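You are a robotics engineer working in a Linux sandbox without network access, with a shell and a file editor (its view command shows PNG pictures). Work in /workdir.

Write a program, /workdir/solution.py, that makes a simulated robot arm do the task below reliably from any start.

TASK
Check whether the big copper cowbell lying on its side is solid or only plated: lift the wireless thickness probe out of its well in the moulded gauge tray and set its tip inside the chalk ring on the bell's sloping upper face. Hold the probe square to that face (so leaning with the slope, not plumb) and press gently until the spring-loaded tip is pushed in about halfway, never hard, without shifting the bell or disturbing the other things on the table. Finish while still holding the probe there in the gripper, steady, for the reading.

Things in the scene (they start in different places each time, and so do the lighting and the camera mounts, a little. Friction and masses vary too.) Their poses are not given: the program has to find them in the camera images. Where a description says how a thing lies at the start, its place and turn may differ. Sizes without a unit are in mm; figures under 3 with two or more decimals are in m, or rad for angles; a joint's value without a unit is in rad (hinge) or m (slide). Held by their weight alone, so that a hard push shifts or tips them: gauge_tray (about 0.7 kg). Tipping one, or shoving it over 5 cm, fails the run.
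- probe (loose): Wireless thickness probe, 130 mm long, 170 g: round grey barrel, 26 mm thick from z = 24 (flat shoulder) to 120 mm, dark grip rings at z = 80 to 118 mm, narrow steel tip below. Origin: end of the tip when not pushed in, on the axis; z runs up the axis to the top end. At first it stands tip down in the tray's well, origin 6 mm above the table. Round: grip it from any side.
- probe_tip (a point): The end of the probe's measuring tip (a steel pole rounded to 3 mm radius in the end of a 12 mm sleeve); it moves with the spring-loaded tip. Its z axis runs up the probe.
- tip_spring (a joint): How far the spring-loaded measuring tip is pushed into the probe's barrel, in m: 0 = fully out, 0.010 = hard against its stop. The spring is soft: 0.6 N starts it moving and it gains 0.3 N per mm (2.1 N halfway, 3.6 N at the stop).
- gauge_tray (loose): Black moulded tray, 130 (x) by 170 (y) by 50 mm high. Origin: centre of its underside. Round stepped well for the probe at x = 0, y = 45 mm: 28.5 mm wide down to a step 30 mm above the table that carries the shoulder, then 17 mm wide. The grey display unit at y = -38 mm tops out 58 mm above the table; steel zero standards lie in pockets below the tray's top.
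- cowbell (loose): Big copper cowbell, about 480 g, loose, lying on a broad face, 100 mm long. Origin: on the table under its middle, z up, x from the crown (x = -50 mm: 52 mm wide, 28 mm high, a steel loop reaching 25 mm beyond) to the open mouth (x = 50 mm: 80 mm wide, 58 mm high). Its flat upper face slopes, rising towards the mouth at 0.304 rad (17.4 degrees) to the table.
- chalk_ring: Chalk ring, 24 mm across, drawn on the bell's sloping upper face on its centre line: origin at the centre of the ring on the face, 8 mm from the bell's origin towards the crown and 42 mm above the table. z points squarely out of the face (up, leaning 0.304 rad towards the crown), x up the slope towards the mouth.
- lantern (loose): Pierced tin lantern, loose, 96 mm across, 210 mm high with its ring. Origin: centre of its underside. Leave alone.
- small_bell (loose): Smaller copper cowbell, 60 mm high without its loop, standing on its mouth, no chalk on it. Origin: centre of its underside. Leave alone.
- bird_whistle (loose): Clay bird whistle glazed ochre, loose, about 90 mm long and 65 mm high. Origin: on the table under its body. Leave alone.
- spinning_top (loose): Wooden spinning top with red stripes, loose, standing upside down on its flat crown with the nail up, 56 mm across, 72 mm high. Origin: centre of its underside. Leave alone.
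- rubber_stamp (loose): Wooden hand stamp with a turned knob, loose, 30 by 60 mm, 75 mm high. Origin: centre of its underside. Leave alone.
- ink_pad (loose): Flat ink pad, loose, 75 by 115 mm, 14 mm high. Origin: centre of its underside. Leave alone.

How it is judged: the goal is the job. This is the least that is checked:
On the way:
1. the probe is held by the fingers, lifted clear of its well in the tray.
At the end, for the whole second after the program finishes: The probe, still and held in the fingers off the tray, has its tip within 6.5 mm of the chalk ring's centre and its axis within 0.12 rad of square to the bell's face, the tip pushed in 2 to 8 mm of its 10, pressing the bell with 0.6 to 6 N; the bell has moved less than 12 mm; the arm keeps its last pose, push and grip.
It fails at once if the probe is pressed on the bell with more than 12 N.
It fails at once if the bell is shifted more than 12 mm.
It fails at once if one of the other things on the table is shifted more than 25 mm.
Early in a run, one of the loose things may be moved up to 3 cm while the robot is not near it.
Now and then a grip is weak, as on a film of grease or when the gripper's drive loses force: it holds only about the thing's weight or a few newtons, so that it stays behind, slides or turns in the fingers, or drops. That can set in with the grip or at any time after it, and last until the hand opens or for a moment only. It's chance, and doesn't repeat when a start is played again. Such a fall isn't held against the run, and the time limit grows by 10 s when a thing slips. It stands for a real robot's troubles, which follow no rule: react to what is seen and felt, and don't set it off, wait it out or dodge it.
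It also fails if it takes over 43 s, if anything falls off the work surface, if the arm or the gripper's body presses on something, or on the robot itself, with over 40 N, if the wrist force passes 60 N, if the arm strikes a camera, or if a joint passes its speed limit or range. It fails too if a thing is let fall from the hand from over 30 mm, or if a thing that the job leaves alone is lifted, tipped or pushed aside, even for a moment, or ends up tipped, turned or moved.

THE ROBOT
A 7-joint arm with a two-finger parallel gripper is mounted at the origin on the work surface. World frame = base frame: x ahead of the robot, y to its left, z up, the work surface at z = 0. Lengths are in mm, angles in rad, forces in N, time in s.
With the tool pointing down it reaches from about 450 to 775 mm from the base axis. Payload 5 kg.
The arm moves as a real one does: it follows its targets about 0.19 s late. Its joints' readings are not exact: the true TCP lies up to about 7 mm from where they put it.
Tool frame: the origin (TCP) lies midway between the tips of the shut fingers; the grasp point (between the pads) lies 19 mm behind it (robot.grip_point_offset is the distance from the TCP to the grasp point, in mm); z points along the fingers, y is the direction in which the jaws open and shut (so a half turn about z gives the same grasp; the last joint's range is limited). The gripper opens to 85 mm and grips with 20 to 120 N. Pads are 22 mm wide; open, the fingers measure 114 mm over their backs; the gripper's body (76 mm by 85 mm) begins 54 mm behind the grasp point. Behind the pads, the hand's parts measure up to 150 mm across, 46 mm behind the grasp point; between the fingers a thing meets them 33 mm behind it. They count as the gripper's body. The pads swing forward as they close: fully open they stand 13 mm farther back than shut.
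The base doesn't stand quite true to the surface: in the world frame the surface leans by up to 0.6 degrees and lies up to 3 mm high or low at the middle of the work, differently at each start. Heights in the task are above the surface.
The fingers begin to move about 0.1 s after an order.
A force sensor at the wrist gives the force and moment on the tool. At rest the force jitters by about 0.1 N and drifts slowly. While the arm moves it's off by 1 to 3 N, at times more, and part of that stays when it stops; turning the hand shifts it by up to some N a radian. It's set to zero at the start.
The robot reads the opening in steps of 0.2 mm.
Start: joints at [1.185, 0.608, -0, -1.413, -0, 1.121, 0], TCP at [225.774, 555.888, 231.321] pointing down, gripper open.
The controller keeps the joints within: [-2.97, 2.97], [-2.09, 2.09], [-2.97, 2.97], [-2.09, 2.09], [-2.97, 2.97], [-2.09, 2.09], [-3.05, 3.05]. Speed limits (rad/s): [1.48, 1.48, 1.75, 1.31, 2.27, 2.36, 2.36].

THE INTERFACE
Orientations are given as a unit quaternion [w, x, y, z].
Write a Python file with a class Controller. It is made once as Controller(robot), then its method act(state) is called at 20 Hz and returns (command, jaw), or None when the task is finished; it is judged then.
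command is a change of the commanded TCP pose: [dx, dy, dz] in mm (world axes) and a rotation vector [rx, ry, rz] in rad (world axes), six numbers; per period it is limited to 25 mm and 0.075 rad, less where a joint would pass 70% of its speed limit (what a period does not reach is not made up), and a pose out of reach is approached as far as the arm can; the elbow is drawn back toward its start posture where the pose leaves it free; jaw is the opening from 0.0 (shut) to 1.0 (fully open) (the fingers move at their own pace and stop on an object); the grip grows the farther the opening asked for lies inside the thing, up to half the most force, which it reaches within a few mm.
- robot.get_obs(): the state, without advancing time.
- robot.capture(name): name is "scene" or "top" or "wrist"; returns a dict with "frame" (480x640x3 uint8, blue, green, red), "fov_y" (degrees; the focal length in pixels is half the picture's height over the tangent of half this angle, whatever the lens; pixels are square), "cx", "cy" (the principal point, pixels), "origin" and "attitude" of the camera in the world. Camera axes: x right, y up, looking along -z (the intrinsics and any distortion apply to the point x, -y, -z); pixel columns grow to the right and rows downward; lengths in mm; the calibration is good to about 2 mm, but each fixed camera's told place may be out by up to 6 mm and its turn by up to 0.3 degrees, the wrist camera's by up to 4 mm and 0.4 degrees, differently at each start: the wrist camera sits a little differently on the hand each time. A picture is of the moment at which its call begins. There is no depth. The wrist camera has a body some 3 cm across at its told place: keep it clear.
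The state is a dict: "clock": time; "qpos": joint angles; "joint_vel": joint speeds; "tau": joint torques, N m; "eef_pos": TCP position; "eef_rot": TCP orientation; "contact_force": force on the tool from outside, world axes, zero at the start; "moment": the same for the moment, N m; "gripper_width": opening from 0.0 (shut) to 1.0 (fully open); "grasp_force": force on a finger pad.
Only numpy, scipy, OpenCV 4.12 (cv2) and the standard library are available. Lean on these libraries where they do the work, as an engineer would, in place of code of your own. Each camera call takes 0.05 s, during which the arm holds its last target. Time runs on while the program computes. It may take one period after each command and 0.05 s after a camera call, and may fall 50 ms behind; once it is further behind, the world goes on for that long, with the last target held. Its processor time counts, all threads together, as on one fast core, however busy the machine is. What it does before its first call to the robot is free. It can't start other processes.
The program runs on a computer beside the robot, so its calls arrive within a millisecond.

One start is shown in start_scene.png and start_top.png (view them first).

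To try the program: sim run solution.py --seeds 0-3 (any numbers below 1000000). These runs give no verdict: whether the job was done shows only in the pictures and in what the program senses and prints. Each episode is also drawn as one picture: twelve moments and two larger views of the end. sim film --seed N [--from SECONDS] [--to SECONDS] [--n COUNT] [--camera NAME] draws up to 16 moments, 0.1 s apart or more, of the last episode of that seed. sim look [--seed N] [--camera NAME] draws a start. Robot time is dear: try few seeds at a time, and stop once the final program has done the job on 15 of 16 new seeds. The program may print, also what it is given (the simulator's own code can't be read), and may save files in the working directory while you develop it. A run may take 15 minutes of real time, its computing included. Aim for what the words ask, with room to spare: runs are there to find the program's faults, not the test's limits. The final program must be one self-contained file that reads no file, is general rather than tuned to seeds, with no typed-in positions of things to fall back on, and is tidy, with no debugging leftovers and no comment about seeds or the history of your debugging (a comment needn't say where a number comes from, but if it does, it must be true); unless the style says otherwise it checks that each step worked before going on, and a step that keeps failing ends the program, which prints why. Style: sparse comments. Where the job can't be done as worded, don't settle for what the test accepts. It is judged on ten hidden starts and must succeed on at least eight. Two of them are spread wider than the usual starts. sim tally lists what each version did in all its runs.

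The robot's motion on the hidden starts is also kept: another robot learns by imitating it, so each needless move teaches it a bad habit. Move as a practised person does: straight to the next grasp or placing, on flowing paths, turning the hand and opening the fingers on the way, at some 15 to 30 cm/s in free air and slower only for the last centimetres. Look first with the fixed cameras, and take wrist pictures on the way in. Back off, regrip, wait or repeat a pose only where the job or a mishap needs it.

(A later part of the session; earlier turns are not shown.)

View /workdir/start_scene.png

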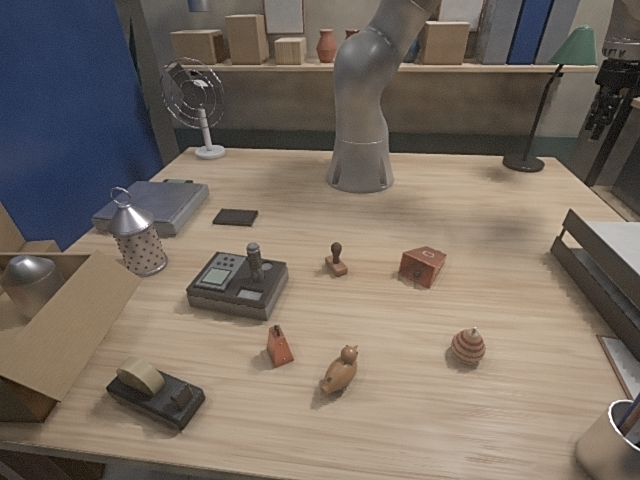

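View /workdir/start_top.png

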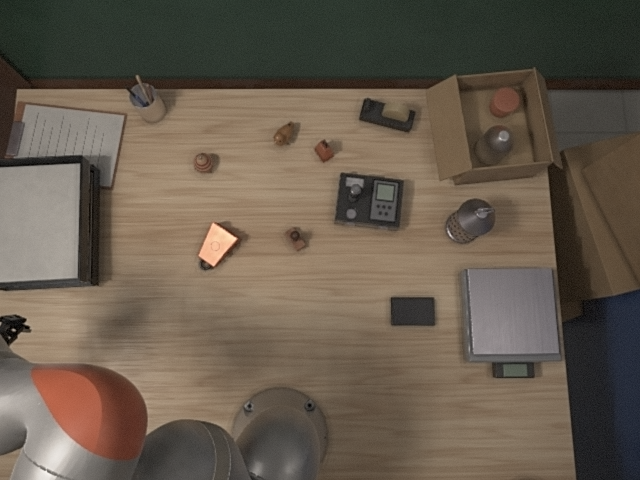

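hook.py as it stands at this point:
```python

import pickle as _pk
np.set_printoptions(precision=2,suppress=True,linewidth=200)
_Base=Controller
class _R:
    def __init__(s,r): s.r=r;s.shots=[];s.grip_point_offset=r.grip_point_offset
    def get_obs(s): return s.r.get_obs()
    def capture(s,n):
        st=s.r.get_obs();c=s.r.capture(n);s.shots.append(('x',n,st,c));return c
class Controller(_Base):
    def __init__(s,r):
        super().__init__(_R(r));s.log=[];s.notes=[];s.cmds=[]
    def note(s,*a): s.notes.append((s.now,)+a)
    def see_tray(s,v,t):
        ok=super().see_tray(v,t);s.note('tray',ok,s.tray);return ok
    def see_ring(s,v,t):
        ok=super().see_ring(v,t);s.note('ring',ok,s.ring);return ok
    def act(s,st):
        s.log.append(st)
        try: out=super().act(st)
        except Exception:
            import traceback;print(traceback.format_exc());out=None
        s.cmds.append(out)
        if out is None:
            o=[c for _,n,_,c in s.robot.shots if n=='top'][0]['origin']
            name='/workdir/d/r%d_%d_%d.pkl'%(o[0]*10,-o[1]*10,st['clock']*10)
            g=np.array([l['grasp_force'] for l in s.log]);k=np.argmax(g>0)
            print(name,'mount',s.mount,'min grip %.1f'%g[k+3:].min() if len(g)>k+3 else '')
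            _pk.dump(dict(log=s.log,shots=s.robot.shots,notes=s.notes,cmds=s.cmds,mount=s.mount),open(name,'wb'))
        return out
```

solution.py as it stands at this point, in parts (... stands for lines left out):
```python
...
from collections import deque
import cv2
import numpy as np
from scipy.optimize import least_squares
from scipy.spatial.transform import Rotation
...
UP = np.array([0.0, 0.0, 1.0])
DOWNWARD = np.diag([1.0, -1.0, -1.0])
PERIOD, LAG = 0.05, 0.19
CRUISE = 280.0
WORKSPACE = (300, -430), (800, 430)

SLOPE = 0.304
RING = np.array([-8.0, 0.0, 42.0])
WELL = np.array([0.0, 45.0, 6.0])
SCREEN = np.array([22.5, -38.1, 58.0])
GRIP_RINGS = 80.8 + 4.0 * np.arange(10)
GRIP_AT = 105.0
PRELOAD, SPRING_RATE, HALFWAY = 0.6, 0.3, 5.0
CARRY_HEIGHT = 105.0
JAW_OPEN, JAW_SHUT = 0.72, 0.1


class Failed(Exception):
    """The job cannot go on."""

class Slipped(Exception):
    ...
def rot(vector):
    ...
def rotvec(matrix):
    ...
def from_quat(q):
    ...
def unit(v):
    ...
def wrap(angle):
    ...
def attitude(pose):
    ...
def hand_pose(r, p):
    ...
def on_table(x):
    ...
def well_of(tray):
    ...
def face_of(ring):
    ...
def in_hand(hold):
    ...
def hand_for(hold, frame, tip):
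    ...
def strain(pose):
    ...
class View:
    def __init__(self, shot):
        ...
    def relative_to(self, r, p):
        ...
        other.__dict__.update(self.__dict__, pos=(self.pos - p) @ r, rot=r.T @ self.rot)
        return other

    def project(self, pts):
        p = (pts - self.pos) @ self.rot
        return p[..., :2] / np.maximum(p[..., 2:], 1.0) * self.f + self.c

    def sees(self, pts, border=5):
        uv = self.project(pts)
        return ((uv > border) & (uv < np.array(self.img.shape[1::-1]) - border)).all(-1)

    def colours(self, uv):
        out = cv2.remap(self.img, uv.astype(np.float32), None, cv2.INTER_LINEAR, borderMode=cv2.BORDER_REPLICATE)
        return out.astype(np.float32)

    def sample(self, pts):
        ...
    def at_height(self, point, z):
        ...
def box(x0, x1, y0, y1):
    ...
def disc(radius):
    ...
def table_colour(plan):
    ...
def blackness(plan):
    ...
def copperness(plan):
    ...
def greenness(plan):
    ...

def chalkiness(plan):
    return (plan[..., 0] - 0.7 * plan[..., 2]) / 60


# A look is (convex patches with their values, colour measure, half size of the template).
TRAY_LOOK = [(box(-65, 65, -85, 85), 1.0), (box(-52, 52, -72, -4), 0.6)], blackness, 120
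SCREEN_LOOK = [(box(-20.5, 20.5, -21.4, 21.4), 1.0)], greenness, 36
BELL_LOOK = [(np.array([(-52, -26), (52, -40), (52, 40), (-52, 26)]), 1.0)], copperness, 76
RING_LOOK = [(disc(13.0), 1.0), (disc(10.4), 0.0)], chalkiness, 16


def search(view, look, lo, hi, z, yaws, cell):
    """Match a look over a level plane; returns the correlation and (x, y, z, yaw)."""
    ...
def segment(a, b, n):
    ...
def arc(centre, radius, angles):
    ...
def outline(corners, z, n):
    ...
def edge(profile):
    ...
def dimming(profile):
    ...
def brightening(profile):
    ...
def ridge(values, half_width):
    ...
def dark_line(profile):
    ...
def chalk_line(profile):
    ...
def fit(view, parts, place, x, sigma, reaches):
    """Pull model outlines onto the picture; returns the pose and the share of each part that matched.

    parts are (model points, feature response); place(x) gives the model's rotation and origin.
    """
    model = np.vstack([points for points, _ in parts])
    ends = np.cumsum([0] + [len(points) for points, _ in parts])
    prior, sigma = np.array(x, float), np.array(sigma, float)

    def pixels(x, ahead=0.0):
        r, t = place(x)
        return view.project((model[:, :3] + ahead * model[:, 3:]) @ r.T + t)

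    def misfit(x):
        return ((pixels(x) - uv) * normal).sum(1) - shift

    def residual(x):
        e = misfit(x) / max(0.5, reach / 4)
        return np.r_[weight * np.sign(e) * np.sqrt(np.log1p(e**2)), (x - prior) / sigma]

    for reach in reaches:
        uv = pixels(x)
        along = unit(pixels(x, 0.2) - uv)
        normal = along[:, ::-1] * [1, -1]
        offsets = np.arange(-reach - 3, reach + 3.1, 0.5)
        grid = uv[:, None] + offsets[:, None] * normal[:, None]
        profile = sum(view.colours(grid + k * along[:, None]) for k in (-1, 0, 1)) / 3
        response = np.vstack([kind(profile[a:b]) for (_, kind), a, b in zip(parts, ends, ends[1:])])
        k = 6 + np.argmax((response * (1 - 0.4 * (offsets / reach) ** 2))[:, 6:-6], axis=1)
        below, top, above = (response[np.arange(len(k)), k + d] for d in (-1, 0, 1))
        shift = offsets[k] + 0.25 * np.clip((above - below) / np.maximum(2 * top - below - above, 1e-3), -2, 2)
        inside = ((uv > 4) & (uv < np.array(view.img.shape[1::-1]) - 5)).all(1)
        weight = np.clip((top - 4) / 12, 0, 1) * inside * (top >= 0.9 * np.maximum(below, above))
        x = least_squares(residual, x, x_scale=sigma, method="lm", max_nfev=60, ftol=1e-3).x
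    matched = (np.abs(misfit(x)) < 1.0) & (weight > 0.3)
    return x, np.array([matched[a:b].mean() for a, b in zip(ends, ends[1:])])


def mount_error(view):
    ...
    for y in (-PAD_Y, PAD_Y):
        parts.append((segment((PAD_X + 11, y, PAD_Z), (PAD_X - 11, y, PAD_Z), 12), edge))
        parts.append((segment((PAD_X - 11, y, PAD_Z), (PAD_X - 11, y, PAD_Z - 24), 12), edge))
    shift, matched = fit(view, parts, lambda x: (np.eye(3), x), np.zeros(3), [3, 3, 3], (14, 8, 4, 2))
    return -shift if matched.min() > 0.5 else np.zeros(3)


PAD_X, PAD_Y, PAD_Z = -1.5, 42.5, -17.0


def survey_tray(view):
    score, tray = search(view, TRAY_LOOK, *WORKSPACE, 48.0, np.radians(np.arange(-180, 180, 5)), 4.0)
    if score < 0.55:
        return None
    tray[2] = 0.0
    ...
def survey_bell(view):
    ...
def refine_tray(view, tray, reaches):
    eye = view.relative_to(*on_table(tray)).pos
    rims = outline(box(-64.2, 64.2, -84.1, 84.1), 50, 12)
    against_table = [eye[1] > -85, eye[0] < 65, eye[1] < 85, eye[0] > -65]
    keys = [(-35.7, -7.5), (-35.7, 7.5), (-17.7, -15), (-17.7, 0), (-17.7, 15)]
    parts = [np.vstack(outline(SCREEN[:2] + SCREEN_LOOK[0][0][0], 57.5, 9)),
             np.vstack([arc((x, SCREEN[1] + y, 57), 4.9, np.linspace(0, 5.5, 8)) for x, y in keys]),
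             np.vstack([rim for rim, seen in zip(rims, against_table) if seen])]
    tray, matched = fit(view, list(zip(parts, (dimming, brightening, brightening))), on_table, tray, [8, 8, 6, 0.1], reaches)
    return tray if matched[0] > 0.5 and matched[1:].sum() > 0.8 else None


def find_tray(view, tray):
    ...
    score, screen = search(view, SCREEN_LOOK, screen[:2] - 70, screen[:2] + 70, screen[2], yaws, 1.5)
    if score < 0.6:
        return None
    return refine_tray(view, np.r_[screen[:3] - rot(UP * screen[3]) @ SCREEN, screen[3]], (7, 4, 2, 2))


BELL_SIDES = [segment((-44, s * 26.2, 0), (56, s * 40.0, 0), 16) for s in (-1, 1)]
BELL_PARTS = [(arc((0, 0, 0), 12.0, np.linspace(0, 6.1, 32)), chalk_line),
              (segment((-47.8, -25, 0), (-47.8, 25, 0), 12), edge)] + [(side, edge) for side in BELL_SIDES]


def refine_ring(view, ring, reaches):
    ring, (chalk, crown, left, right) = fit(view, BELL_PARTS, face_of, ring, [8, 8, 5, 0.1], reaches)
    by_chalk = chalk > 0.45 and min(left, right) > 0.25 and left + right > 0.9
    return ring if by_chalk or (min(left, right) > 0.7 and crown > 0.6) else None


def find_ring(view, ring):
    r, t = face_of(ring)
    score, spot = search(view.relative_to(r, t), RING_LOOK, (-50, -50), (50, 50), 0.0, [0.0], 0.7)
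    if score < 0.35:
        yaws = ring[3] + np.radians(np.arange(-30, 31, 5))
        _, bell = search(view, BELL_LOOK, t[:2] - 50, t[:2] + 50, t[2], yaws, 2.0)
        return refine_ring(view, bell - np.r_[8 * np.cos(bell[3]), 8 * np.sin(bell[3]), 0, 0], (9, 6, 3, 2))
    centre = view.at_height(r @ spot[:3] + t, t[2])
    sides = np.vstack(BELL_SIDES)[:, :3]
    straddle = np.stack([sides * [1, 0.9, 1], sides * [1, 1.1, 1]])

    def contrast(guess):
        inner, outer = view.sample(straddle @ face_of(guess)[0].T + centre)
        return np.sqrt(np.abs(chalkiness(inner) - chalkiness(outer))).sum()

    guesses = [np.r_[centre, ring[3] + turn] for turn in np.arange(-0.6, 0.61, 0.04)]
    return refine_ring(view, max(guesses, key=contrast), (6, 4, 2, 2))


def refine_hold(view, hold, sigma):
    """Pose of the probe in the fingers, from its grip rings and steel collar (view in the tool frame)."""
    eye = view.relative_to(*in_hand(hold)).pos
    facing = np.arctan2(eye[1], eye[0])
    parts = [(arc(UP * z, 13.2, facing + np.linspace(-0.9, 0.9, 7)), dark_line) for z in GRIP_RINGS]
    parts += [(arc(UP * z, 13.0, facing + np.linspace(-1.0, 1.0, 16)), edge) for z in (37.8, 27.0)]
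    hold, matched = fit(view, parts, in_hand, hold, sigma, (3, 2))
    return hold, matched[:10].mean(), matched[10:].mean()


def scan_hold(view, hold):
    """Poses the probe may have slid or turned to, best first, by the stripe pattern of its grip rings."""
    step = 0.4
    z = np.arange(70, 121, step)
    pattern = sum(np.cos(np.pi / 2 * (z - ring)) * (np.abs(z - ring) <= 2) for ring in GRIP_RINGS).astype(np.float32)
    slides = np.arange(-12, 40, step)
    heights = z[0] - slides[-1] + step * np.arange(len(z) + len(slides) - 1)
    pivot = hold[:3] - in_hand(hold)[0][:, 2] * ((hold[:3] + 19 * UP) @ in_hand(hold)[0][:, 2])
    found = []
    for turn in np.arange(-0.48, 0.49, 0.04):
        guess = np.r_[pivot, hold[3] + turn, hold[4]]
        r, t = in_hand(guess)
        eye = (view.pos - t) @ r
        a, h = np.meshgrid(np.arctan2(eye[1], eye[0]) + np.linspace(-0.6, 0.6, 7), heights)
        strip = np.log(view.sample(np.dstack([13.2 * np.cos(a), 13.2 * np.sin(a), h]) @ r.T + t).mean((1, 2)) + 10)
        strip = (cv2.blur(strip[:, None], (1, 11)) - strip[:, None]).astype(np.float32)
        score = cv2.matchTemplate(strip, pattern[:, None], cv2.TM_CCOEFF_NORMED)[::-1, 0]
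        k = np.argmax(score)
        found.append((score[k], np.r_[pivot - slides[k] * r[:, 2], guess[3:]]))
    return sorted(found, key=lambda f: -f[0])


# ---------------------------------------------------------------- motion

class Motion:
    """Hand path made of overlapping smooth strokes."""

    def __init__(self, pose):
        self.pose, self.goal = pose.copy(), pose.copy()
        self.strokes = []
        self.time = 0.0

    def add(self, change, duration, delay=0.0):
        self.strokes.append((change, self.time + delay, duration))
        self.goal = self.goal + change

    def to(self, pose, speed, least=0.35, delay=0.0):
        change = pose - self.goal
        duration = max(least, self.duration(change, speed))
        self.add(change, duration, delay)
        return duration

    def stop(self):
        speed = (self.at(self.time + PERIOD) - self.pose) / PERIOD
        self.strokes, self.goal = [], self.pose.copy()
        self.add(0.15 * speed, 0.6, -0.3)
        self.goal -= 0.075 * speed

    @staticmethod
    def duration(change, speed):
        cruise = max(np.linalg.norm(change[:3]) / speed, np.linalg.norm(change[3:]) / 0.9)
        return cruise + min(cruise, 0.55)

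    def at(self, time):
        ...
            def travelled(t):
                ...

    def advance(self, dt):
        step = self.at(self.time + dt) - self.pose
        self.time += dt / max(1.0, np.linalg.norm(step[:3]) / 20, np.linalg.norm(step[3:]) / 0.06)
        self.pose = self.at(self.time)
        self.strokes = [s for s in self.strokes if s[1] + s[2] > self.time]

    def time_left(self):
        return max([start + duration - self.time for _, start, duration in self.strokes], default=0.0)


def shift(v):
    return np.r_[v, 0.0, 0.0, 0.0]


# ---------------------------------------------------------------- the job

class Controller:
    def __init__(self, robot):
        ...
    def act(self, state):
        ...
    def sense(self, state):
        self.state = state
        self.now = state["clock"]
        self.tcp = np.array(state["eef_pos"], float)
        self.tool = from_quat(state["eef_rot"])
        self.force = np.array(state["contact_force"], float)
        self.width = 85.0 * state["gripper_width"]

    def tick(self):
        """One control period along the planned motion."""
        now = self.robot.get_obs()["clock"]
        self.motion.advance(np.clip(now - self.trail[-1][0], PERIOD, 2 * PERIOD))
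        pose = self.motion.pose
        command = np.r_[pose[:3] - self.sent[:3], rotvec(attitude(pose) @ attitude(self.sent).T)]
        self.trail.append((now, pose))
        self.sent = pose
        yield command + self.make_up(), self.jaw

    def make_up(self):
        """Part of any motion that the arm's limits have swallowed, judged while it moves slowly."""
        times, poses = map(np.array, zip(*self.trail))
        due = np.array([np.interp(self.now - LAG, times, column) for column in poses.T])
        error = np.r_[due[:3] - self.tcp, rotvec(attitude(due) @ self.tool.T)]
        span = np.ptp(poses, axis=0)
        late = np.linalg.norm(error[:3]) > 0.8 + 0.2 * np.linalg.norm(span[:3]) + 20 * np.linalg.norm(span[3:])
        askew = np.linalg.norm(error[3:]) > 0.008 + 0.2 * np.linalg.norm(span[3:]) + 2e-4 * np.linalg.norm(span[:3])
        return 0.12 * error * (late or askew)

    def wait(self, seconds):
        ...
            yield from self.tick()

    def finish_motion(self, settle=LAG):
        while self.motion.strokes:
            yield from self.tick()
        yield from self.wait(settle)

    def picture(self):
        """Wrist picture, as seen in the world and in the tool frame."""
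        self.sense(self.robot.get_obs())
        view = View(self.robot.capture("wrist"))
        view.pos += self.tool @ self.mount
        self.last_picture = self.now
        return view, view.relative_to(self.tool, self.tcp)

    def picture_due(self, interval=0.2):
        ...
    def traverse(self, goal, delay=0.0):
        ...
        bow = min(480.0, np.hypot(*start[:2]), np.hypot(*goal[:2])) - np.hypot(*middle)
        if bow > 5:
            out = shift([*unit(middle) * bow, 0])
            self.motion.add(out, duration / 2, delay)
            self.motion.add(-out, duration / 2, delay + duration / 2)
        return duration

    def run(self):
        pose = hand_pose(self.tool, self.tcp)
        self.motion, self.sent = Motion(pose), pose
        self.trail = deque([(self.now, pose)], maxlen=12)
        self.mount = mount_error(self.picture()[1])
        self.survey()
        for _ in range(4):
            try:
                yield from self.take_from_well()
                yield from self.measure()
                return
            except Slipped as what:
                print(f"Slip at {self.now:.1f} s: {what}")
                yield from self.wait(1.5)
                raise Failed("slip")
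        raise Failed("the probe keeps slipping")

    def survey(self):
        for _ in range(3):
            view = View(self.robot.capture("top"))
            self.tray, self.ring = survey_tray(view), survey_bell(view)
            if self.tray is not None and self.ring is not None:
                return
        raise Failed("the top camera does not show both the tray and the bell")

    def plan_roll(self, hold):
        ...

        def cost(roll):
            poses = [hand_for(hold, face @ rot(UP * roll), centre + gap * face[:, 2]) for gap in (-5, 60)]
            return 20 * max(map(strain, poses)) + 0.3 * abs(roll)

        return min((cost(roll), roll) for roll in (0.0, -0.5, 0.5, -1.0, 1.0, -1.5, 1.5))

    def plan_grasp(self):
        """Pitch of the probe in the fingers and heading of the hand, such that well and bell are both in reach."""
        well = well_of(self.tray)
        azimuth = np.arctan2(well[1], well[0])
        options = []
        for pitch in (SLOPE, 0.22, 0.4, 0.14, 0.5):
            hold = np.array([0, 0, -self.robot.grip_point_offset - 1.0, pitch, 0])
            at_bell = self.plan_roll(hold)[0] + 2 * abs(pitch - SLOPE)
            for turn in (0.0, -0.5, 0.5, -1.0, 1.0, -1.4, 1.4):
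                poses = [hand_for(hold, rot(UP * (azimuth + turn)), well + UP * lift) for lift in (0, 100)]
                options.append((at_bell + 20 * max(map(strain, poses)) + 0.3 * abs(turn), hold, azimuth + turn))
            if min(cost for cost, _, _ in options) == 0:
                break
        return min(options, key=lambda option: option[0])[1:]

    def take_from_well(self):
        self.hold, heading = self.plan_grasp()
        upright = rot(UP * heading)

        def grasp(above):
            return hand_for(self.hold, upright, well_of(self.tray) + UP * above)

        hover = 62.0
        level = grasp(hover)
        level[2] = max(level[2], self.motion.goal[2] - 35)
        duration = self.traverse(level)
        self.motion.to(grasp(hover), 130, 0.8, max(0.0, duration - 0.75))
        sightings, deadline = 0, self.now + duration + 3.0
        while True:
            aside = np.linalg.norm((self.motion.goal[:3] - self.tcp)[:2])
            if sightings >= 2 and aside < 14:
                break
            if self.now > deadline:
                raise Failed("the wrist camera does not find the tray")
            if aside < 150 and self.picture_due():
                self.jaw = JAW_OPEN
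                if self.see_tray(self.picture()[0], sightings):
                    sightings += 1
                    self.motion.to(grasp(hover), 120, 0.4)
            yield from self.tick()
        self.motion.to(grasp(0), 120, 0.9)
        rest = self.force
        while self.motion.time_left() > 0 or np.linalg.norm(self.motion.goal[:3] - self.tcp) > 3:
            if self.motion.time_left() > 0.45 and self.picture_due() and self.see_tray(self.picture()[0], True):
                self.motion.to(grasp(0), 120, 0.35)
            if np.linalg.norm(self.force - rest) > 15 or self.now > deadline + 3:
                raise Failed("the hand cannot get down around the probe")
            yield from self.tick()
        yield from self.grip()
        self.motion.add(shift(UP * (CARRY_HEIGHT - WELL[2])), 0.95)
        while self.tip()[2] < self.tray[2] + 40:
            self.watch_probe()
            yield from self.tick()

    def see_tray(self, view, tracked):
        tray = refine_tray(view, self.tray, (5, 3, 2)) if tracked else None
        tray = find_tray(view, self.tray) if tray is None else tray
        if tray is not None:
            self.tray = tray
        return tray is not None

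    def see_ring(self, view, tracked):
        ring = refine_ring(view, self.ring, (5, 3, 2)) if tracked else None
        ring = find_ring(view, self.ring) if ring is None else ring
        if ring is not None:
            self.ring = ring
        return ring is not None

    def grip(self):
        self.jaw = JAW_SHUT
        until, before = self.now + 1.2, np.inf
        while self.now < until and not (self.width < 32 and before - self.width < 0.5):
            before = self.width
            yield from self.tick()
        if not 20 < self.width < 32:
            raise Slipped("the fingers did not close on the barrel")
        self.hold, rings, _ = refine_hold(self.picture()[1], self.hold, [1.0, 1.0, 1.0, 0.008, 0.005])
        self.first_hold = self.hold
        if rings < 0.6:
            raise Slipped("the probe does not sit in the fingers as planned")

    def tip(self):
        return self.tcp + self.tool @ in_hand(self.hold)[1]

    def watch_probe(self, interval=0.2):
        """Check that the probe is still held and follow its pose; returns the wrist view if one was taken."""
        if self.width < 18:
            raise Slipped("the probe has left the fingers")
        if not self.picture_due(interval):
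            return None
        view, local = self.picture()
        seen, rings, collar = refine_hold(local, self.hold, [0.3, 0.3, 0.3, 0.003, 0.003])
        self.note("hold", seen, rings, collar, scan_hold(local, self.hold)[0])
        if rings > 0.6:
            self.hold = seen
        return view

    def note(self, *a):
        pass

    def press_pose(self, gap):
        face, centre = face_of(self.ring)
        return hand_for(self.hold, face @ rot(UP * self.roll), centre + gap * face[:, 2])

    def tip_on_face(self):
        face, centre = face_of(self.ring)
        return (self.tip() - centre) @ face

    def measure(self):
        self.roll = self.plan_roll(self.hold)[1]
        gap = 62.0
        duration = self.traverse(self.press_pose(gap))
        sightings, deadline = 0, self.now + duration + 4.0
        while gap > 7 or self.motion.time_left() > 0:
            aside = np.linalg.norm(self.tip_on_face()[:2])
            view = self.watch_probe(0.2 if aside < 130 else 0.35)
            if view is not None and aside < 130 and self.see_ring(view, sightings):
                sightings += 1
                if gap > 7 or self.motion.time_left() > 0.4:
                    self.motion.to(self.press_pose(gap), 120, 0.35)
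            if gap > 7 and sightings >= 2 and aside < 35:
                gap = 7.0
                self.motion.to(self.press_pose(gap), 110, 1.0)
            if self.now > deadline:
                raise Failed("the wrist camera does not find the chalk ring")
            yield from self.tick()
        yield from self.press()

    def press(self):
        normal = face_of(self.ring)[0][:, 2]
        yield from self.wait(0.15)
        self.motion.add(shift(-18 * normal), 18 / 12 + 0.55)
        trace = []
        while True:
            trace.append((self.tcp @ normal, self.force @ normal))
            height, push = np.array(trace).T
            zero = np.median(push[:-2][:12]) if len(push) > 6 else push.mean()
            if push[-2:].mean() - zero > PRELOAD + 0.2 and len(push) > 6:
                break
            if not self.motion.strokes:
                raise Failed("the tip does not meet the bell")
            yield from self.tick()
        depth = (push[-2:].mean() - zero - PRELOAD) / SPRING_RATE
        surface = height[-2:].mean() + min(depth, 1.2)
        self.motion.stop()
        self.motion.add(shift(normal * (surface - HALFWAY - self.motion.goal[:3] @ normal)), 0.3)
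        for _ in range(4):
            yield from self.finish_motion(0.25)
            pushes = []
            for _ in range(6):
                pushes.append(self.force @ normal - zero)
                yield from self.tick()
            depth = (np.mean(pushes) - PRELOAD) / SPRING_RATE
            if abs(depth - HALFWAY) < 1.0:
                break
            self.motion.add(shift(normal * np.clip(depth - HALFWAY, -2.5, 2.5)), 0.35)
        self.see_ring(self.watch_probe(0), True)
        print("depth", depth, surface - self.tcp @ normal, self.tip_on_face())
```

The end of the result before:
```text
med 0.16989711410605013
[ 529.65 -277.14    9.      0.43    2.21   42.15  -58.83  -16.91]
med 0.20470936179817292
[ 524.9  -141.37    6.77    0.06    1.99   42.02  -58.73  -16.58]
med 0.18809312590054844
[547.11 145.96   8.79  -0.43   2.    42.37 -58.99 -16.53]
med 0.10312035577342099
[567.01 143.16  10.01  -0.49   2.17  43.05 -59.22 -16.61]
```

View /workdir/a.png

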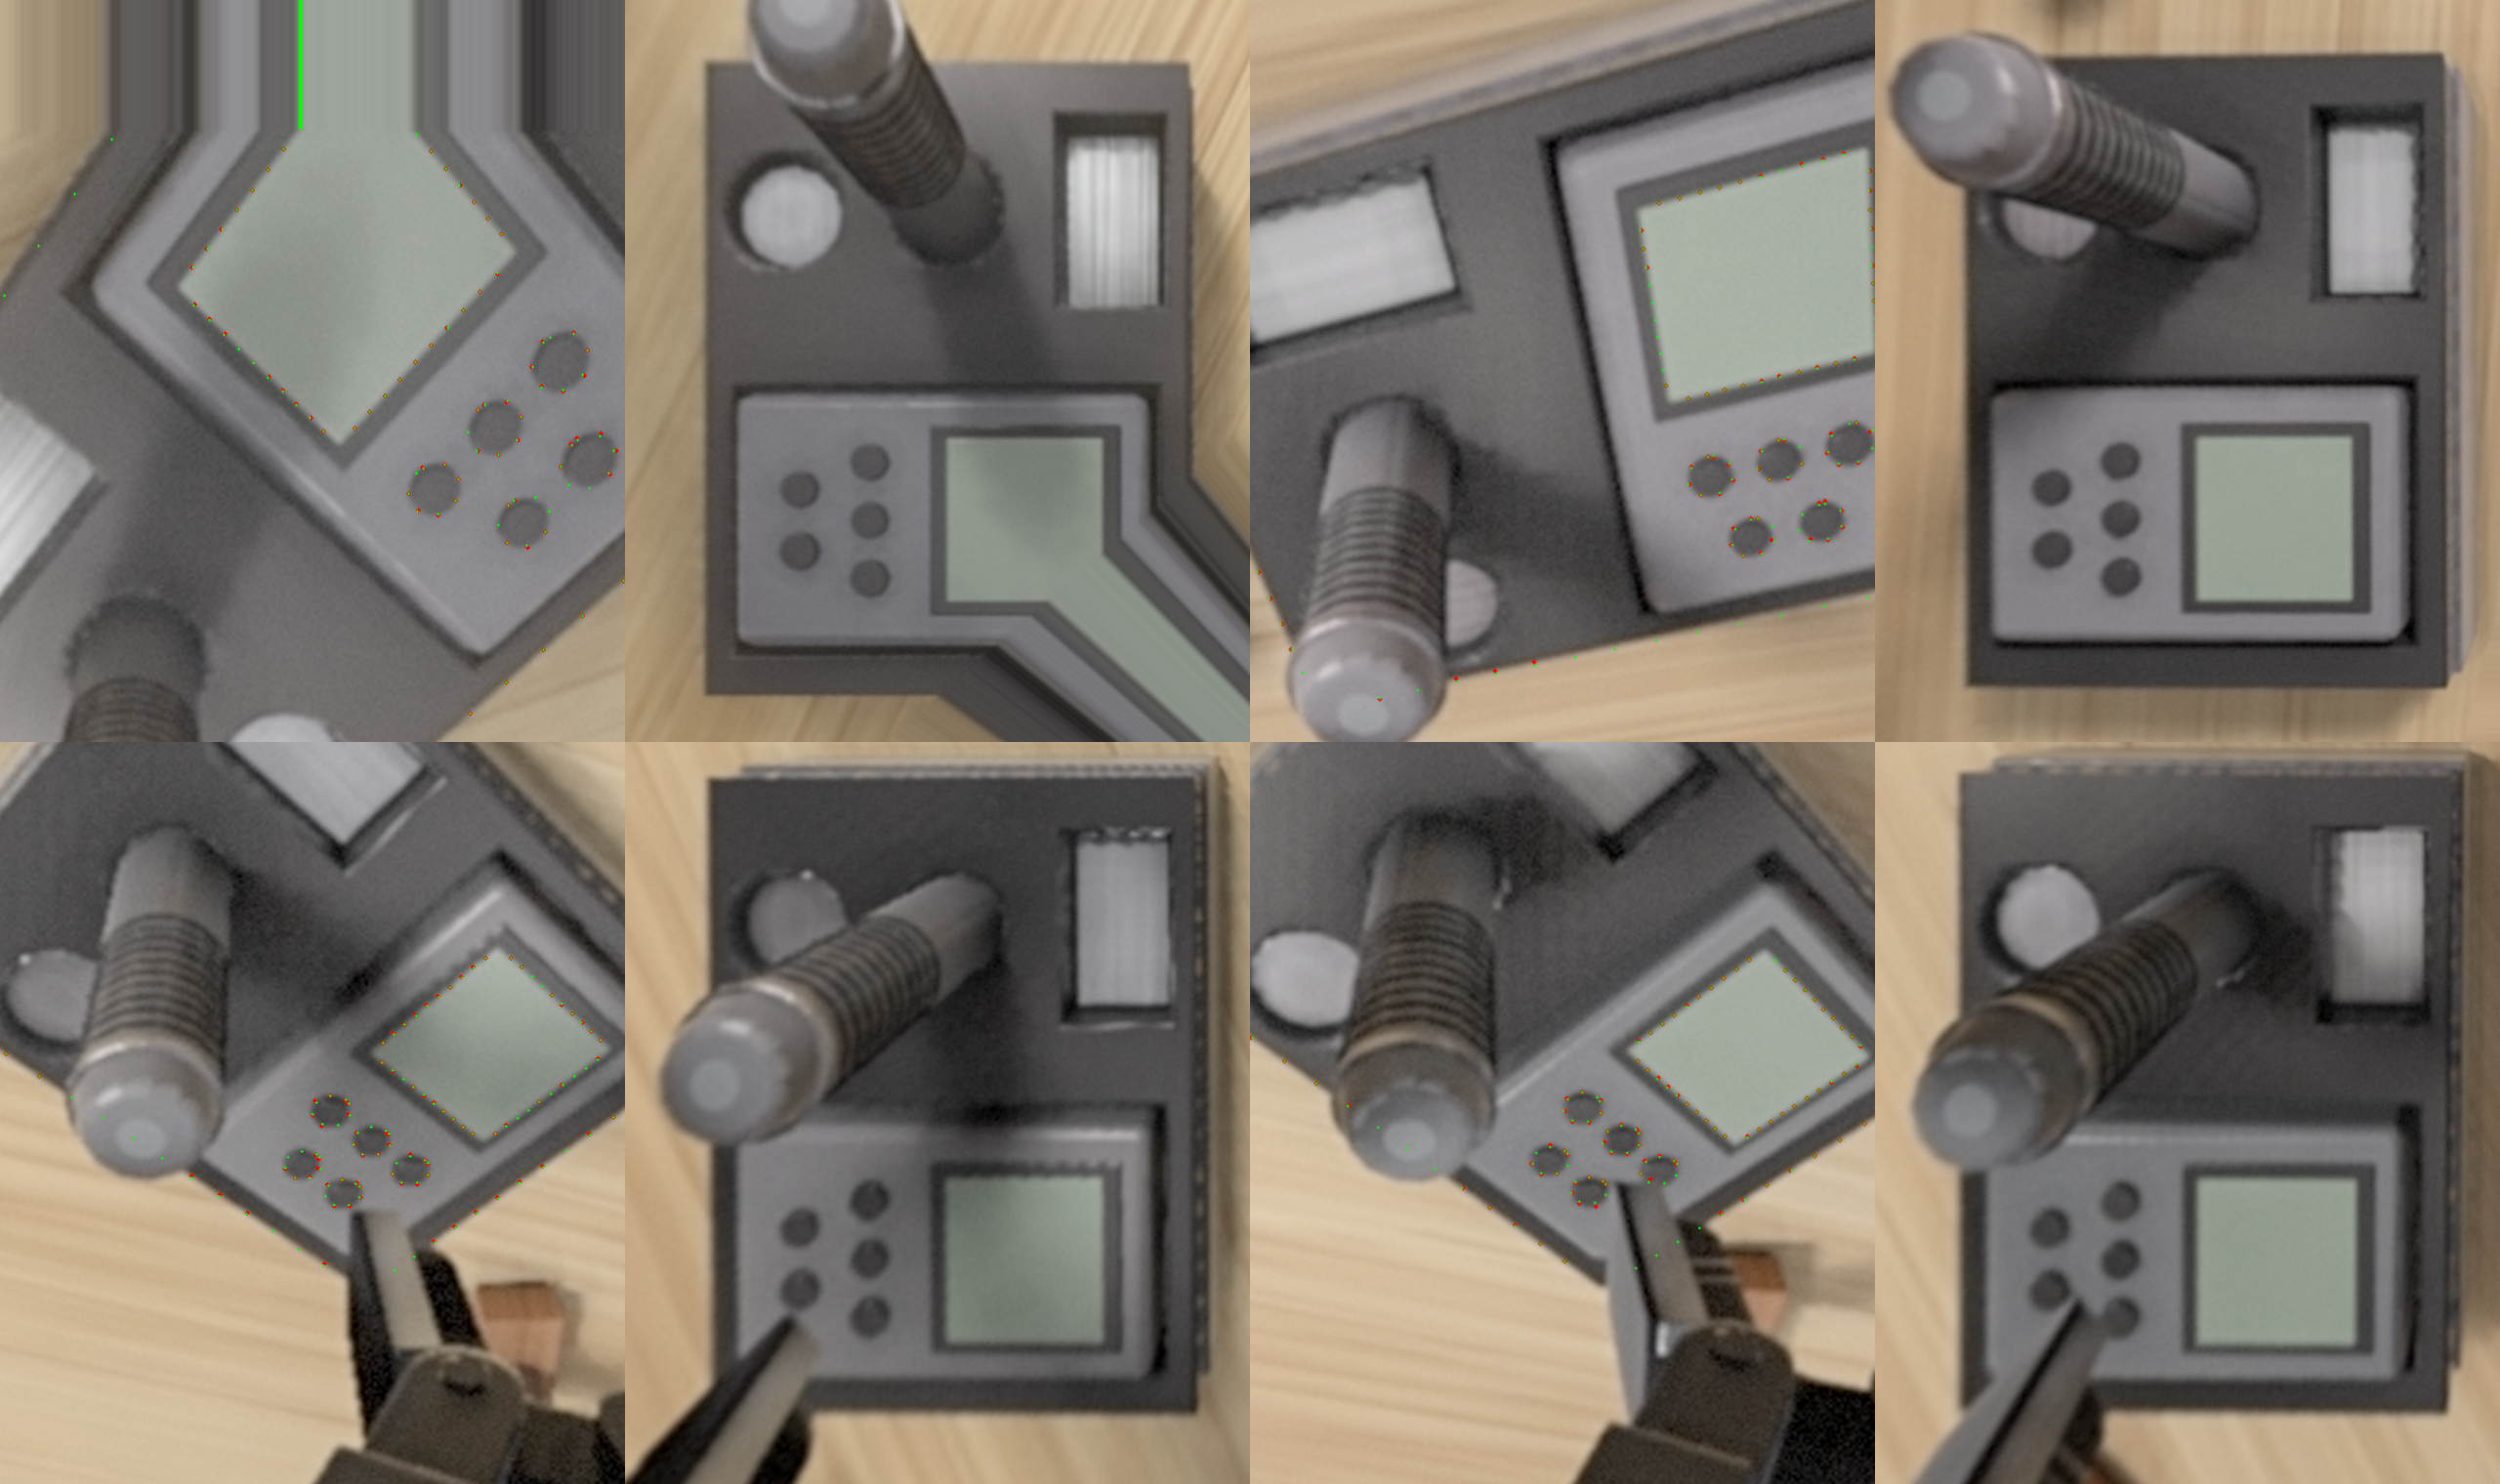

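```bash
cd /workdir; python3 - <<'E'
s=open('solution.py').read()
def rep(a,b):
    global s
    assert s.count(a)==1,(s.count(a),a)
    s=s.replace(a,b)
rep("[22.5, -38.1, 58.0]","[22.2, -37.8, 58.0]")
rep("box(-20.5, 20.5, -21.4, 21.4)","box(-20.1, 20.1, -21.1, 21.1)")
rep("SCREEN_LOOK[0][0][0], 57.5, 9)","SCREEN_LOOK[0][0][0], SCREEN[2], 9)")
rep("(x, SCREEN[1] + y, 57)","(x, y - 38.1, 57)")
rep("np.array([matched[a:b].mean() for a, b in zip(ends, ends[1:])])","np.array([matched[a:b].sum() / max(inside[a:b].sum(), (b - a) / 2) for a, b in zip(ends, ends[1:])])")
rep("        inside = ((uv > 4) & (uv < np.array(view.img.shape[1::-1]) - 5)).all(1)\n","        inside = view.shows(uv)\n")
rep("""    def sees(self, pts, border=5):
        uv = self.project(pts)
        return ((uv > border) & (uv < np.array(self.img.shape[1::-1]) - border)).all(-1)""","""    def shows(self, uv):
        return ((uv > 4) & (uv < np.array(self.img.shape[1::-1]) - 5)).all(-1)""")
rep("\n\nPAD_X, PAD_Y, PAD_Z = -1.5, 42.5, -17.0\n","")
rep("CARRY_HEIGHT =","PAD_X, PAD_Y, PAD_Z = -1.5, 42.5, -17.0\nCARRY_HEIGHT =")
a=s.index("BELL_PARTS =");b=s.index("def find_ring")
s=s[:a]+'''BELL_CROWN = segment((-47.8, -25, 0), (-47.8, 25, 0), 12)
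CHALK = arc((0, 0, 0), 12.0, np.linspace(0, 6.1, 32))


def refine_ring(view, ring, reaches):
    """Ring centre and the bell's heading, from the chalk or, where glare hides that, from the crown's edge."""
    sides = [(side, edge) for side in BELL_SIDES]
    for mark, least in (((CHALK, chalk_line), 0.3), ((BELL_CROWN, edge), 0.7)):
        found, (marked, left, right) = fit(view, [mark] + sides, face_of, ring, [8, 8, 5, 0.1], reaches)
        if marked > 0.5 and min(left, right) > least and left + right > 0.9:
            return found
    return None


'''+s[b:]
rep("parts, in_hand, hold, sigma, (3, 2))\n    return hold, matched[:10].mean(), matched[10:].mean()","parts, in_hand, hold, sigma, (3, 2))\n    return hold if matched[:10].mean() > 0.6 else None")
rep('"""Poses the probe may have slid or turned to, best first, by the stripe pattern of its grip rings."""','"""The pose the probe has slid or turned to, by the stripe pattern of its grip rings."""')
rep("found.append((score[k], np.r_","found.append((score[k] - 0.1 * abs(turn), np.r_")
rep("    return sorted(found, key=lambda f: -f[0])","""    score, guess = max(found, key=lambda f: f[0])
    return refine_hold(view, guess, [0.4, 0.3, 0.5, 0.03, 0.005]) if score > 0.55 else None""")
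a=s.index("    def tick(self)");b=s.index("    def wait(")
s=s[:a]+'''    def tick(self):
        """One control period along the planned motion."""
        now = self.robot.get_obs()["clock"]
        before = self.motion.pose
        owed = difference(before, self.tool, self.tcp) - sum(c * lagging(self.now - t) for t, c in self.orders)
        self.motion.advance(np.clip(now - self.orders[-1][0], PERIOD, 2 * PERIOD))
        step = difference(self.motion.pose, attitude(before), before[:3])
        # Motion swallowed by the arm's limits is made up, a little at a time.
        slack = np.repeat([0.4 + 0.1 * np.linalg.norm(step[:3]), 0.003 + 0.1 * np.linalg.norm(step[3:])], 3)
        most = np.repeat([2.5, 0.008], 3)
        command = step + np.clip(0.3 * (owed - np.clip(owed, -slack, slack)), -most, most)
        self.orders.append((now, command))
        yield command, self.jaw

'''+s[b:]
rep("def shift(v):",'''def difference(pose, r, p):
    return np.r_[pose[:3] - p, rotvec(attitude(pose) @ r.T)]


def lagging(age):
    """Share of a command of this age that the arm has yet to carry out."""
    t = max(age - 0.075, 0.0)
    return (0.105 * np.exp(-t / 0.105) - 0.037 * np.exp(-t / 0.037)) / 0.068


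def shift(v):''')
a=s.index("    def run(self)");b=s.index("    def survey(self)")
s=s[:a]+'''    def run(self):
        self.motion = Motion(hand_pose(self.tool, self.tcp))
        self.orders = deque([(self.now, np.zeros(6))], maxlen=20)
        self.mount = mount_error(self.picture()[1])
        self.survey()
        yield from self.reach_into_tray()
        for tries_left in range(3, -1, -1):
            try:
                yield from self.grip()
                yield from self.lift()
                yield from self.carry()
                yield from self.take_reading()
                return
            except Slipped as what:
                print(f"Slip at {self.now:.1f} s: {what}")
            if tries_left:
                yield from self.recover()
        raise Failed("the probe keeps slipping")

'''+s[b:]
a=s.index("    def plan_grasp(self)")
s=s[:a]+'''    def plan_grasp(self):
        """Pitch of the probe in the fingers and heading of the hand, such that well and bell are both in reach."""
        well = well_of(self.tray)
        azimuth = np.arctan2(well[1], well[0])
        options = []
        for pitch in (SLOPE, 0.22, 0.4, 0.14, 0.5):
            hold = np.array([0, 0, -self.robot.grip_point_offset - 1.0, pitch, 0])
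            at_bell = self.plan_roll(hold)[0] + 2 * abs(pitch - SLOPE)
            for heading in azimuth + np.arange(-1.4, 1.41, 0.2):
                poses = [hand_for(hold, rot(UP * heading), well + UP * lift) for lift in (0, 100)]
                display_ahead = np.sin(self.tray[3] - heading)
                out_of_view = max(display_ahead - 0.35, -0.7 - display_ahead, 0)
                cost = at_bell + 20 * max(map(strain, poses)) + 0.3 * abs(heading - azimuth) + 2 * out_of_view
                options.append((cost, hold, heading))
            if min(cost for cost, _, _ in options) < 0.16:
                break
        return min(options, key=lambda option: option[0])[1:]

    def at_well(self, hold, above):
        return hand_for(hold, rot(UP * self.heading), well_of(self.tray) + UP * above)

    def at_bell(self, gap):
        face, centre = face_of(self.ring)
        return hand_for(self.hold, face @ rot(UP * self.roll), centre + gap * face[:, 2])

    def tip(self):
        return self.tcp + self.tool @ in_hand(self.hold)[1]

    def tip_on_face(self):
        face, centre = face_of(self.ring)
        return (self.tip() - centre) @ face

    def over_well(self):
        return np.linalg.norm((self.tip() - well_of(self.tray))[:2]) < 9

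    def steer(self, goal):
        """Correct the goal on the way, unless the change is within the error of a picture taken at this speed."""
        change = goal - self.motion.goal
        if np.linalg.norm(change[:3]) + 100 * np.linalg.norm(change[3:]) > 0.5 + 0.05 * self.motion.speed(-LAG):
            self.motion.to(goal, 120, 0.4)

    def see_tray(self, view, tracked):
        tray = refine_tray(view, self.tray, (5, 3, 2)) if tracked else None
        tray = find_tray(view, self.tray) if tray is None else tray
        if tray is not None:
            self.tray = tray
        return tray is not None

    def see_ring(self, view, tracked):
        ring = refine_ring(view, self.ring, (5, 3, 2)) if tracked else None
        ring = find_ring(view, self.ring) if ring is None else ring
        if ring is not None:
            self.ring = ring
        return ring is not None

    def watch_probe(self, interval=0.2):
        """Check that the probe is still held and follow its pose; returns the wrist view if one was taken."""
        if self.width < 18:
            raise Slipped("the probe has left the fingers")
        if not self.picture_due(interval):
            return None
        view, local = self.picture()
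        seen = scan_hold(local, self.settled_hold)
        self.note("hold", seen, self.slips)
        self.unseen = self.unseen + 1 if seen is None else 0
        if self.unseen >= 3:
            raise Slipped("the probe's grip rings are out of sight")
        if seen is not None:
            if np.linalg.norm(in_hand(seen)[1] - in_hand(self.hold)[1]) > 2.5:
                self.slips += 1
                self.hold = self.settled_hold = seen
            else:
                self.hold = 0.7 * self.hold + 0.3 * seen
        return view

    def note(self, *a):
        pass

    def reach_into_tray(self):
        self.grasp, self.heading = self.plan_grasp()
        self.hold = self.grasp
        above = 62.0
        level = self.at_well(self.grasp, above)
        level[2] = max(level[2], self.motion.goal[2] - 35)
        duration = self.traverse(level)
        self.motion.to(self.at_well(self.grasp, above), 130, 0.8, max(0.0, duration - 0.75))
        sightings, deadline = 0, self.now + duration + 5.0
        while above > 0 or self.motion.time_left() > 0 or np.linalg.norm(self.motion.goal[:3] - self.tcp) > 4:
            aside = np.linalg.norm((self.motion.goal[:3] - self.tcp)[:2])
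            if aside < 150 and self.picture_due() and (above > 0 or self.motion.time_left() > 0.45):
                self.jaw = JAW_OPEN
                if self.see_tray(self.picture()[0], sightings):
                    sightings += 1
                    self.steer(self.at_well(self.grasp, above))
            if above > 0 and sightings >= 2 and aside < 35:
                above, rest = 0.0, self.force
                self.motion.to(self.at_well(self.grasp, above), 120, 1.0)
            if above == 0 and np.linalg.norm(self.force - rest) > 15:
                yield from self.back_off()
                raise Failed("the hand met something on its way down to the probe")
            if self.now > deadline:
                raise Failed("the probe is out of reach" if sightings else "the wrist camera does not find the tray")
            yield from self.tick()

    def back_off(self):
        self.motion.stop()
        self.motion.add(shift(UP * 30), 0.5)
        yield from self.finish_motion()

    def grip(self):
        self.jaw = JAW_SHUT
        until, before = self.now + 1.2, np.inf
        while self.now < until and not (self.width < 32 and before - self.width < 0.5):
            before = self.width
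            yield from self.tick()
        if not 20 < self.width < 32:
            raise Slipped("the fingers did not close on the barrel")
        local = self.picture()[1]
        seen = refine_hold(local, self.hold, [1.0, 1.0, 1.0, 0.008, 0.005])
        seen = scan_hold(local, self.hold if seen is None else seen)
        if seen is None:
            raise Slipped("the probe does not sit in the fingers as planned")
        self.hold = self.settled_hold = seen
        self.slips = self.unseen = 0
        if self.state["grasp_force"] < 15:
            raise Slipped("the grip is weak")

    def lift(self):
        """Straight up; the crossing begins once the tip is clear of the tray."""
        rise = self.tray[2] + CARRY_HEIGHT - self.tip()[2]
        self.motion.add(shift(UP * rise), 0.95)
        deadline = self.now + 3.0
        while self.tip()[2] < self.tray[2] + 40:
            self.watch_probe()
            if self.slips and self.over_well():
                raise Slipped("the probe stays behind in its well")
            if self.now > deadline:
                raise Failed("the probe does not come up")
            yield from self.tick()

    def carry(self):
        self.roll = self.plan_roll(self.hold)[1]
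        gap = 62.0
        duration = self.traverse(self.at_bell(gap))
        sightings, deadline = 0, self.now + duration + 5.0
        while gap > STANDOFF or self.motion.time_left() > 0:
            aside, slips = np.linalg.norm(self.tip_on_face()[:2]), self.slips
            view = self.watch_probe(0.2 if aside < 130 or slips else 0.35)
            if self.slips > 3:
                raise Slipped("the probe keeps moving in the fingers")
            if self.slips > slips:
                self.steer(self.at_bell(gap))
            if view is not None and aside < 130 and self.see_ring(view, sightings):
                sightings += 1
                if gap > STANDOFF or self.motion.time_left() > 0.4:
                    self.steer(self.at_bell(gap))
            if gap > STANDOFF and sightings >= 2 and aside < 45:
                gap = STANDOFF
                self.motion.to(self.at_bell(gap), 110, 1.05)
            if self.now > deadline:
                raise Failed("the bell is out of reach" if sightings else "the wrist camera does not find the ring")
            yield from self.tick()

    def take_reading(self):
        for _ in range(3):
            slips = self.slips
            depth = yield from self.press()
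            seen = self.see_ring(self.watch_probe(0), True)
            off = self.tip_on_face()
            axis = self.tool @ in_hand(self.hold)[0][:, 2]
            lean = np.arccos(min(axis @ face_of(self.ring)[0][:, 2], 1.0))
            report = f"tip in {depth:.1f} mm, {np.hypot(*off[:2]):.1f} mm off centre, {lean:.3f} rad off square"
            self.note("end", off, seen)
            steady = self.slips == slips and not self.unseen
            if seen and steady and abs(depth - HALFWAY) < 1.5 and np.hypot(*off[:2]) < 3.5 and lean < 0.06:
                print(f"Holding for the reading: {report}")
                return
            print(f"Setting the tip down again: {report}")
            self.motion.add(shift(face_of(self.ring)[0][:, 2] * (STANDOFF + 4 - off[2])), 0.5)
            yield from self.finish_motion()
            self.see_ring(self.watch_probe(0), True)
            if self.slips > slips + 1 or self.slips > 3:
                raise Slipped("the probe keeps moving in the fingers")
            self.motion.to(self.at_bell(STANDOFF), 60, 0.5)
            yield from self.finish_motion(0)
        raise Failed("the tip will not settle square in the ring")

    def press(self):
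        """Creep in until the spring is felt, then push it halfway; returns how far it is in, by force."""
        normal = face_of(self.ring)[0][:, 2]
        yield from self.wait(0.15)
        self.motion.add(shift(-(STANDOFF + 10) * normal), 2.05)
        trace = []
        while True:
            trace.append((self.tcp @ normal, self.force @ normal))
            height, push = np.array(trace).T
            zero = np.median(push[:12])
            if len(push) > 6 and push[-2:].mean() - zero > PRELOAD + 0.2:
                break
            if not self.motion.strokes or self.width < 18:
                self.motion.stop()
                return 0.0
            yield from self.tick()
        depth = (push[-2:].mean() - zero - PRELOAD) / SPRING_RATE
        surface = height[-2:].mean() + (min(depth, 1.0) if depth < 5 else depth)
        self.motion.stop()
        self.motion.add(shift(normal * (surface - HALFWAY - self.motion.goal[:3] @ normal)), 0.3)
        for trims_left in range(2, -1, -1):
            yield from self.finish_motion(0.25)
            pushes = []
            for _ in range(6):
                pushes.append(self.force @ normal - zero)
                yield from self.tick()
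            depth = (np.mean(pushes) - PRELOAD) / SPRING_RATE
            if abs(depth - HALFWAY) < 1.0 or not trims_left or self.width < 18:
                return depth
            self.motion.add(shift(normal * np.clip(depth - HALFWAY, -2.0, 3.0)), 0.35)

    def recover(self):
        """Get the open fingers around the probe again, wherever the slip has left it."""
        self.motion.stop()
        yield from self.finish_motion()
        if self.width > 18:
            try:
                yield from self.put_back()
            except Slipped as what:
                print(f"Slip at {self.now:.1f} s: {what}")
                self.motion.stop()
        self.jaw = JAW_OPEN
        if self.over_well():
            yield from self.wait(0.35)
            self.hold = self.grasp
            self.motion.to(self.at_well(self.grasp, 0), 120, 0.5)
            yield from self.finish_motion()
            if scan_hold(self.picture()[1], self.grasp) is not None:
                return
        yield from self.reach_for_fallen()

    def put_back(self):
        """Seat the probe in its well, so that the hand can open and take a fresh grip."""
        self.unseen = 0
        self.watch_probe(0)
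        if not (self.over_well() and self.tip()[2] < self.tray[2] + 28):
            clear = CARRY_HEIGHT - WELL[2]
            rise = 0.0 if self.over_well() else max(self.tray[2] + CARRY_HEIGHT - self.tip()[2], 0.0)
            self.motion.add(shift(UP * rise), 0.6)
            if not self.over_well():
                self.traverse(self.at_well(self.hold, clear), 0.4 * (rise > 15))
                yield from self.move_watching()
            for above in (50.0, 24.0):
                if self.tip()[2] - well_of(self.tray)[2] > above - 3:
                    self.see_tray(self.watch_probe(0), True)
                    self.motion.to(self.at_well(self.hold, above), 90, 0.5)
                    yield from self.move_watching(8.0)
        self.motion.add(shift(UP * (well_of(self.tray)[2] + 1.0 - self.tip()[2])), 1.1)
        yield from self.move_watching(5.0)
        if not self.over_well() or self.tip()[2] > self.tray[2] + 30:
            yield from self.back_off()
            raise Failed("the probe does not go back into its well")

    def move_watching(self, force_limit=np.inf):
        rest, until = self.force, self.now + self.motion.time_left() + 0.3
        while self.now < until or self.motion.strokes:
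            self.watch_probe(0.3)
            if self.force[2] - rest[2] > force_limit:
                self.motion.stop()
                self.motion.add(shift(UP * (self.tcp[2] + 0.5 - self.motion.goal[2])), 0.15)
                yield from self.finish_motion()
                return
            yield from self.tick()

    def look_from_above(self, spot, height):
        azimuth = np.arctan2(spot[1], spot[0])
        radius = np.clip(np.hypot(*spot[:2]) + 20, 480, 700)
        self.motion.add(shift(UP * (height - self.motion.goal[2])), 0.8)
        self.traverse(np.r_[radius * np.cos(azimuth), radius * np.sin(azimuth), height, 0, 0, azimuth], 0.3)
        yield from self.finish_motion(0.3)

    def reach_for_fallen(self):
        yield from self.look_from_above(self.tip(), 240.0)
        for _ in range(3):
            self.picture(); self.robot.capture("scene"); self.robot.capture("top")
            yield from self.wait(0.8)
        raise Failed("todo")
'''
rep("CARRY_HEIGHT = 105.0","CARRY_HEIGHT, STANDOFF = 105.0, 8.0")
rep("    def time_left(self):",'''    def speed(self, offset=0.0):
        return np.linalg.norm((self.at(self.time + offset + PERIOD) - self.at(self.time + offset))[:3]) / PERIOD

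    def time_left(self):''')
rep("self.motion.speed(-LAG)","self.speed()")
a=s.index("    def speed(self, offset");b=s.index("    def time_left")
s=s[:a]+s[b:]
rep("    def picture(self):",'''    def speed(self):
        """Speed of the hand, from the commands it is still carrying out."""
        return np.linalg.norm(sum(c[:3] * lagging(self.now - t) for t, c in self.orders)) / LAG

    def picture(self):''')
a=s.index("    def stop(self)");b=s.index("    @staticmethod")
s=s[:a]+'''    def stop(self):
        """Brake smoothly: the second half of a stroke that peaks at the present speed."""
        stroke = 0.2 * (self.at(self.time + PERIOD) - self.pose) / PERIOD
        self.strokes, self.goal = [], self.pose - stroke / 2
        self.add(stroke, 0.4, -0.2)

'''+s[b:]
open('solution.py','w').write(s)
h=open('hook.py').read()
h=h.replace("        s.cmds.append(out)\n","""        if out is not None and INJECT:
            if st['grasp_force']>20 and not hasattr(s,'t0'):
                s.t0=st['clock'];s.inj=INJECT[int(s.robot.shots[1][3]['origin'][0]*1000)%len(INJECT)];print('inject',s.inj,'from',s.t0)
            if hasattr(s,'t0') and s.t0+s.inj[0]<st['clock']<s.t0+s.inj[0]+s.inj[1] and out[1]<.2: out=(out[0],s.inj[2])
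        s.cmds.append(out)
""")
open('hook.py','w').write(h)
E
cat > mk.sh <<'E'
(cat solution.py; echo "INJECT=[$1]"; cat hook.py) > dev.py
E
mkdir -p d/old; mv d/r*.pkl d/old; sh mk.sh; sim run dev.py --seeds 1;  sim run dev.py --seeds 4-6
```

```text
seed 1: ran (13.1 s)
  peaks (forces smoothed over 0.04 s; joint_speed as a share of its limit): {'wrist_N': 6.77, 'joint_speed': 0.33}
  printed:
    Holding for the reading: tip in 4.9 mm, 2.0 mm off centre, 0.001 rad off square
    /workdir/d/r2122_739_117.pkl mount [-1.03  1.97 -1.02] min grip 58.5
seed 1 drawn, picture: /workdir/pics/film_10_1.png
1 run
seed 4: ran (11.4 s, 0.05 s of it while the program computed)
  peaks (forces smoothed over 0.04 s; joint_speed as a share of its limit): {'wrist_N': 5.71, 'joint_speed': 0.54}
  printed:
    Holding for the reading: tip in 4.6 mm, 1.1 mm off centre, 0.003 rad off square
    /workdir/d/r2099_852_100.pkl mount [-2.95 -0.66 -5.03] min grip 58.6
seed 5: ran (12.8 s)
  peaks (forces smoothed over 0.04 s; joint_speed as a share of its limit): {'wrist_N': 7.19, 'joint_speed': 0.39}
  printed:
    Holding for the reading: tip in 4.9 mm, 0.3 mm off centre, 0.003 rad off square
    /workdir/d/r2107_749_114.pkl mount [-5.29 -1.44 -3.93] min grip 52.0
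seed 6: ran (11.65 s)
  peaks (forces smoothed over 0.04 s; joint_speed as a share of its limit): {'wrist_N': 7.05, 'joint_speed': 0.67}
  printed:
    Holding for the reading: tip in 5.4 mm, 1.0 mm off centre, 0.004 rad off square
    /workdir/d/r2476_913_103.pkl mount [-2.47 -1.88  1.08] min grip 58.7
seed 4 drawn, picture: /workdir/pics/film_13_4.png
seed 5 drawn, picture: /workdir/pics/film_13_5.png
seed 6 drawn, picture: /workdir/pics/film_13_6.png
3 run
```

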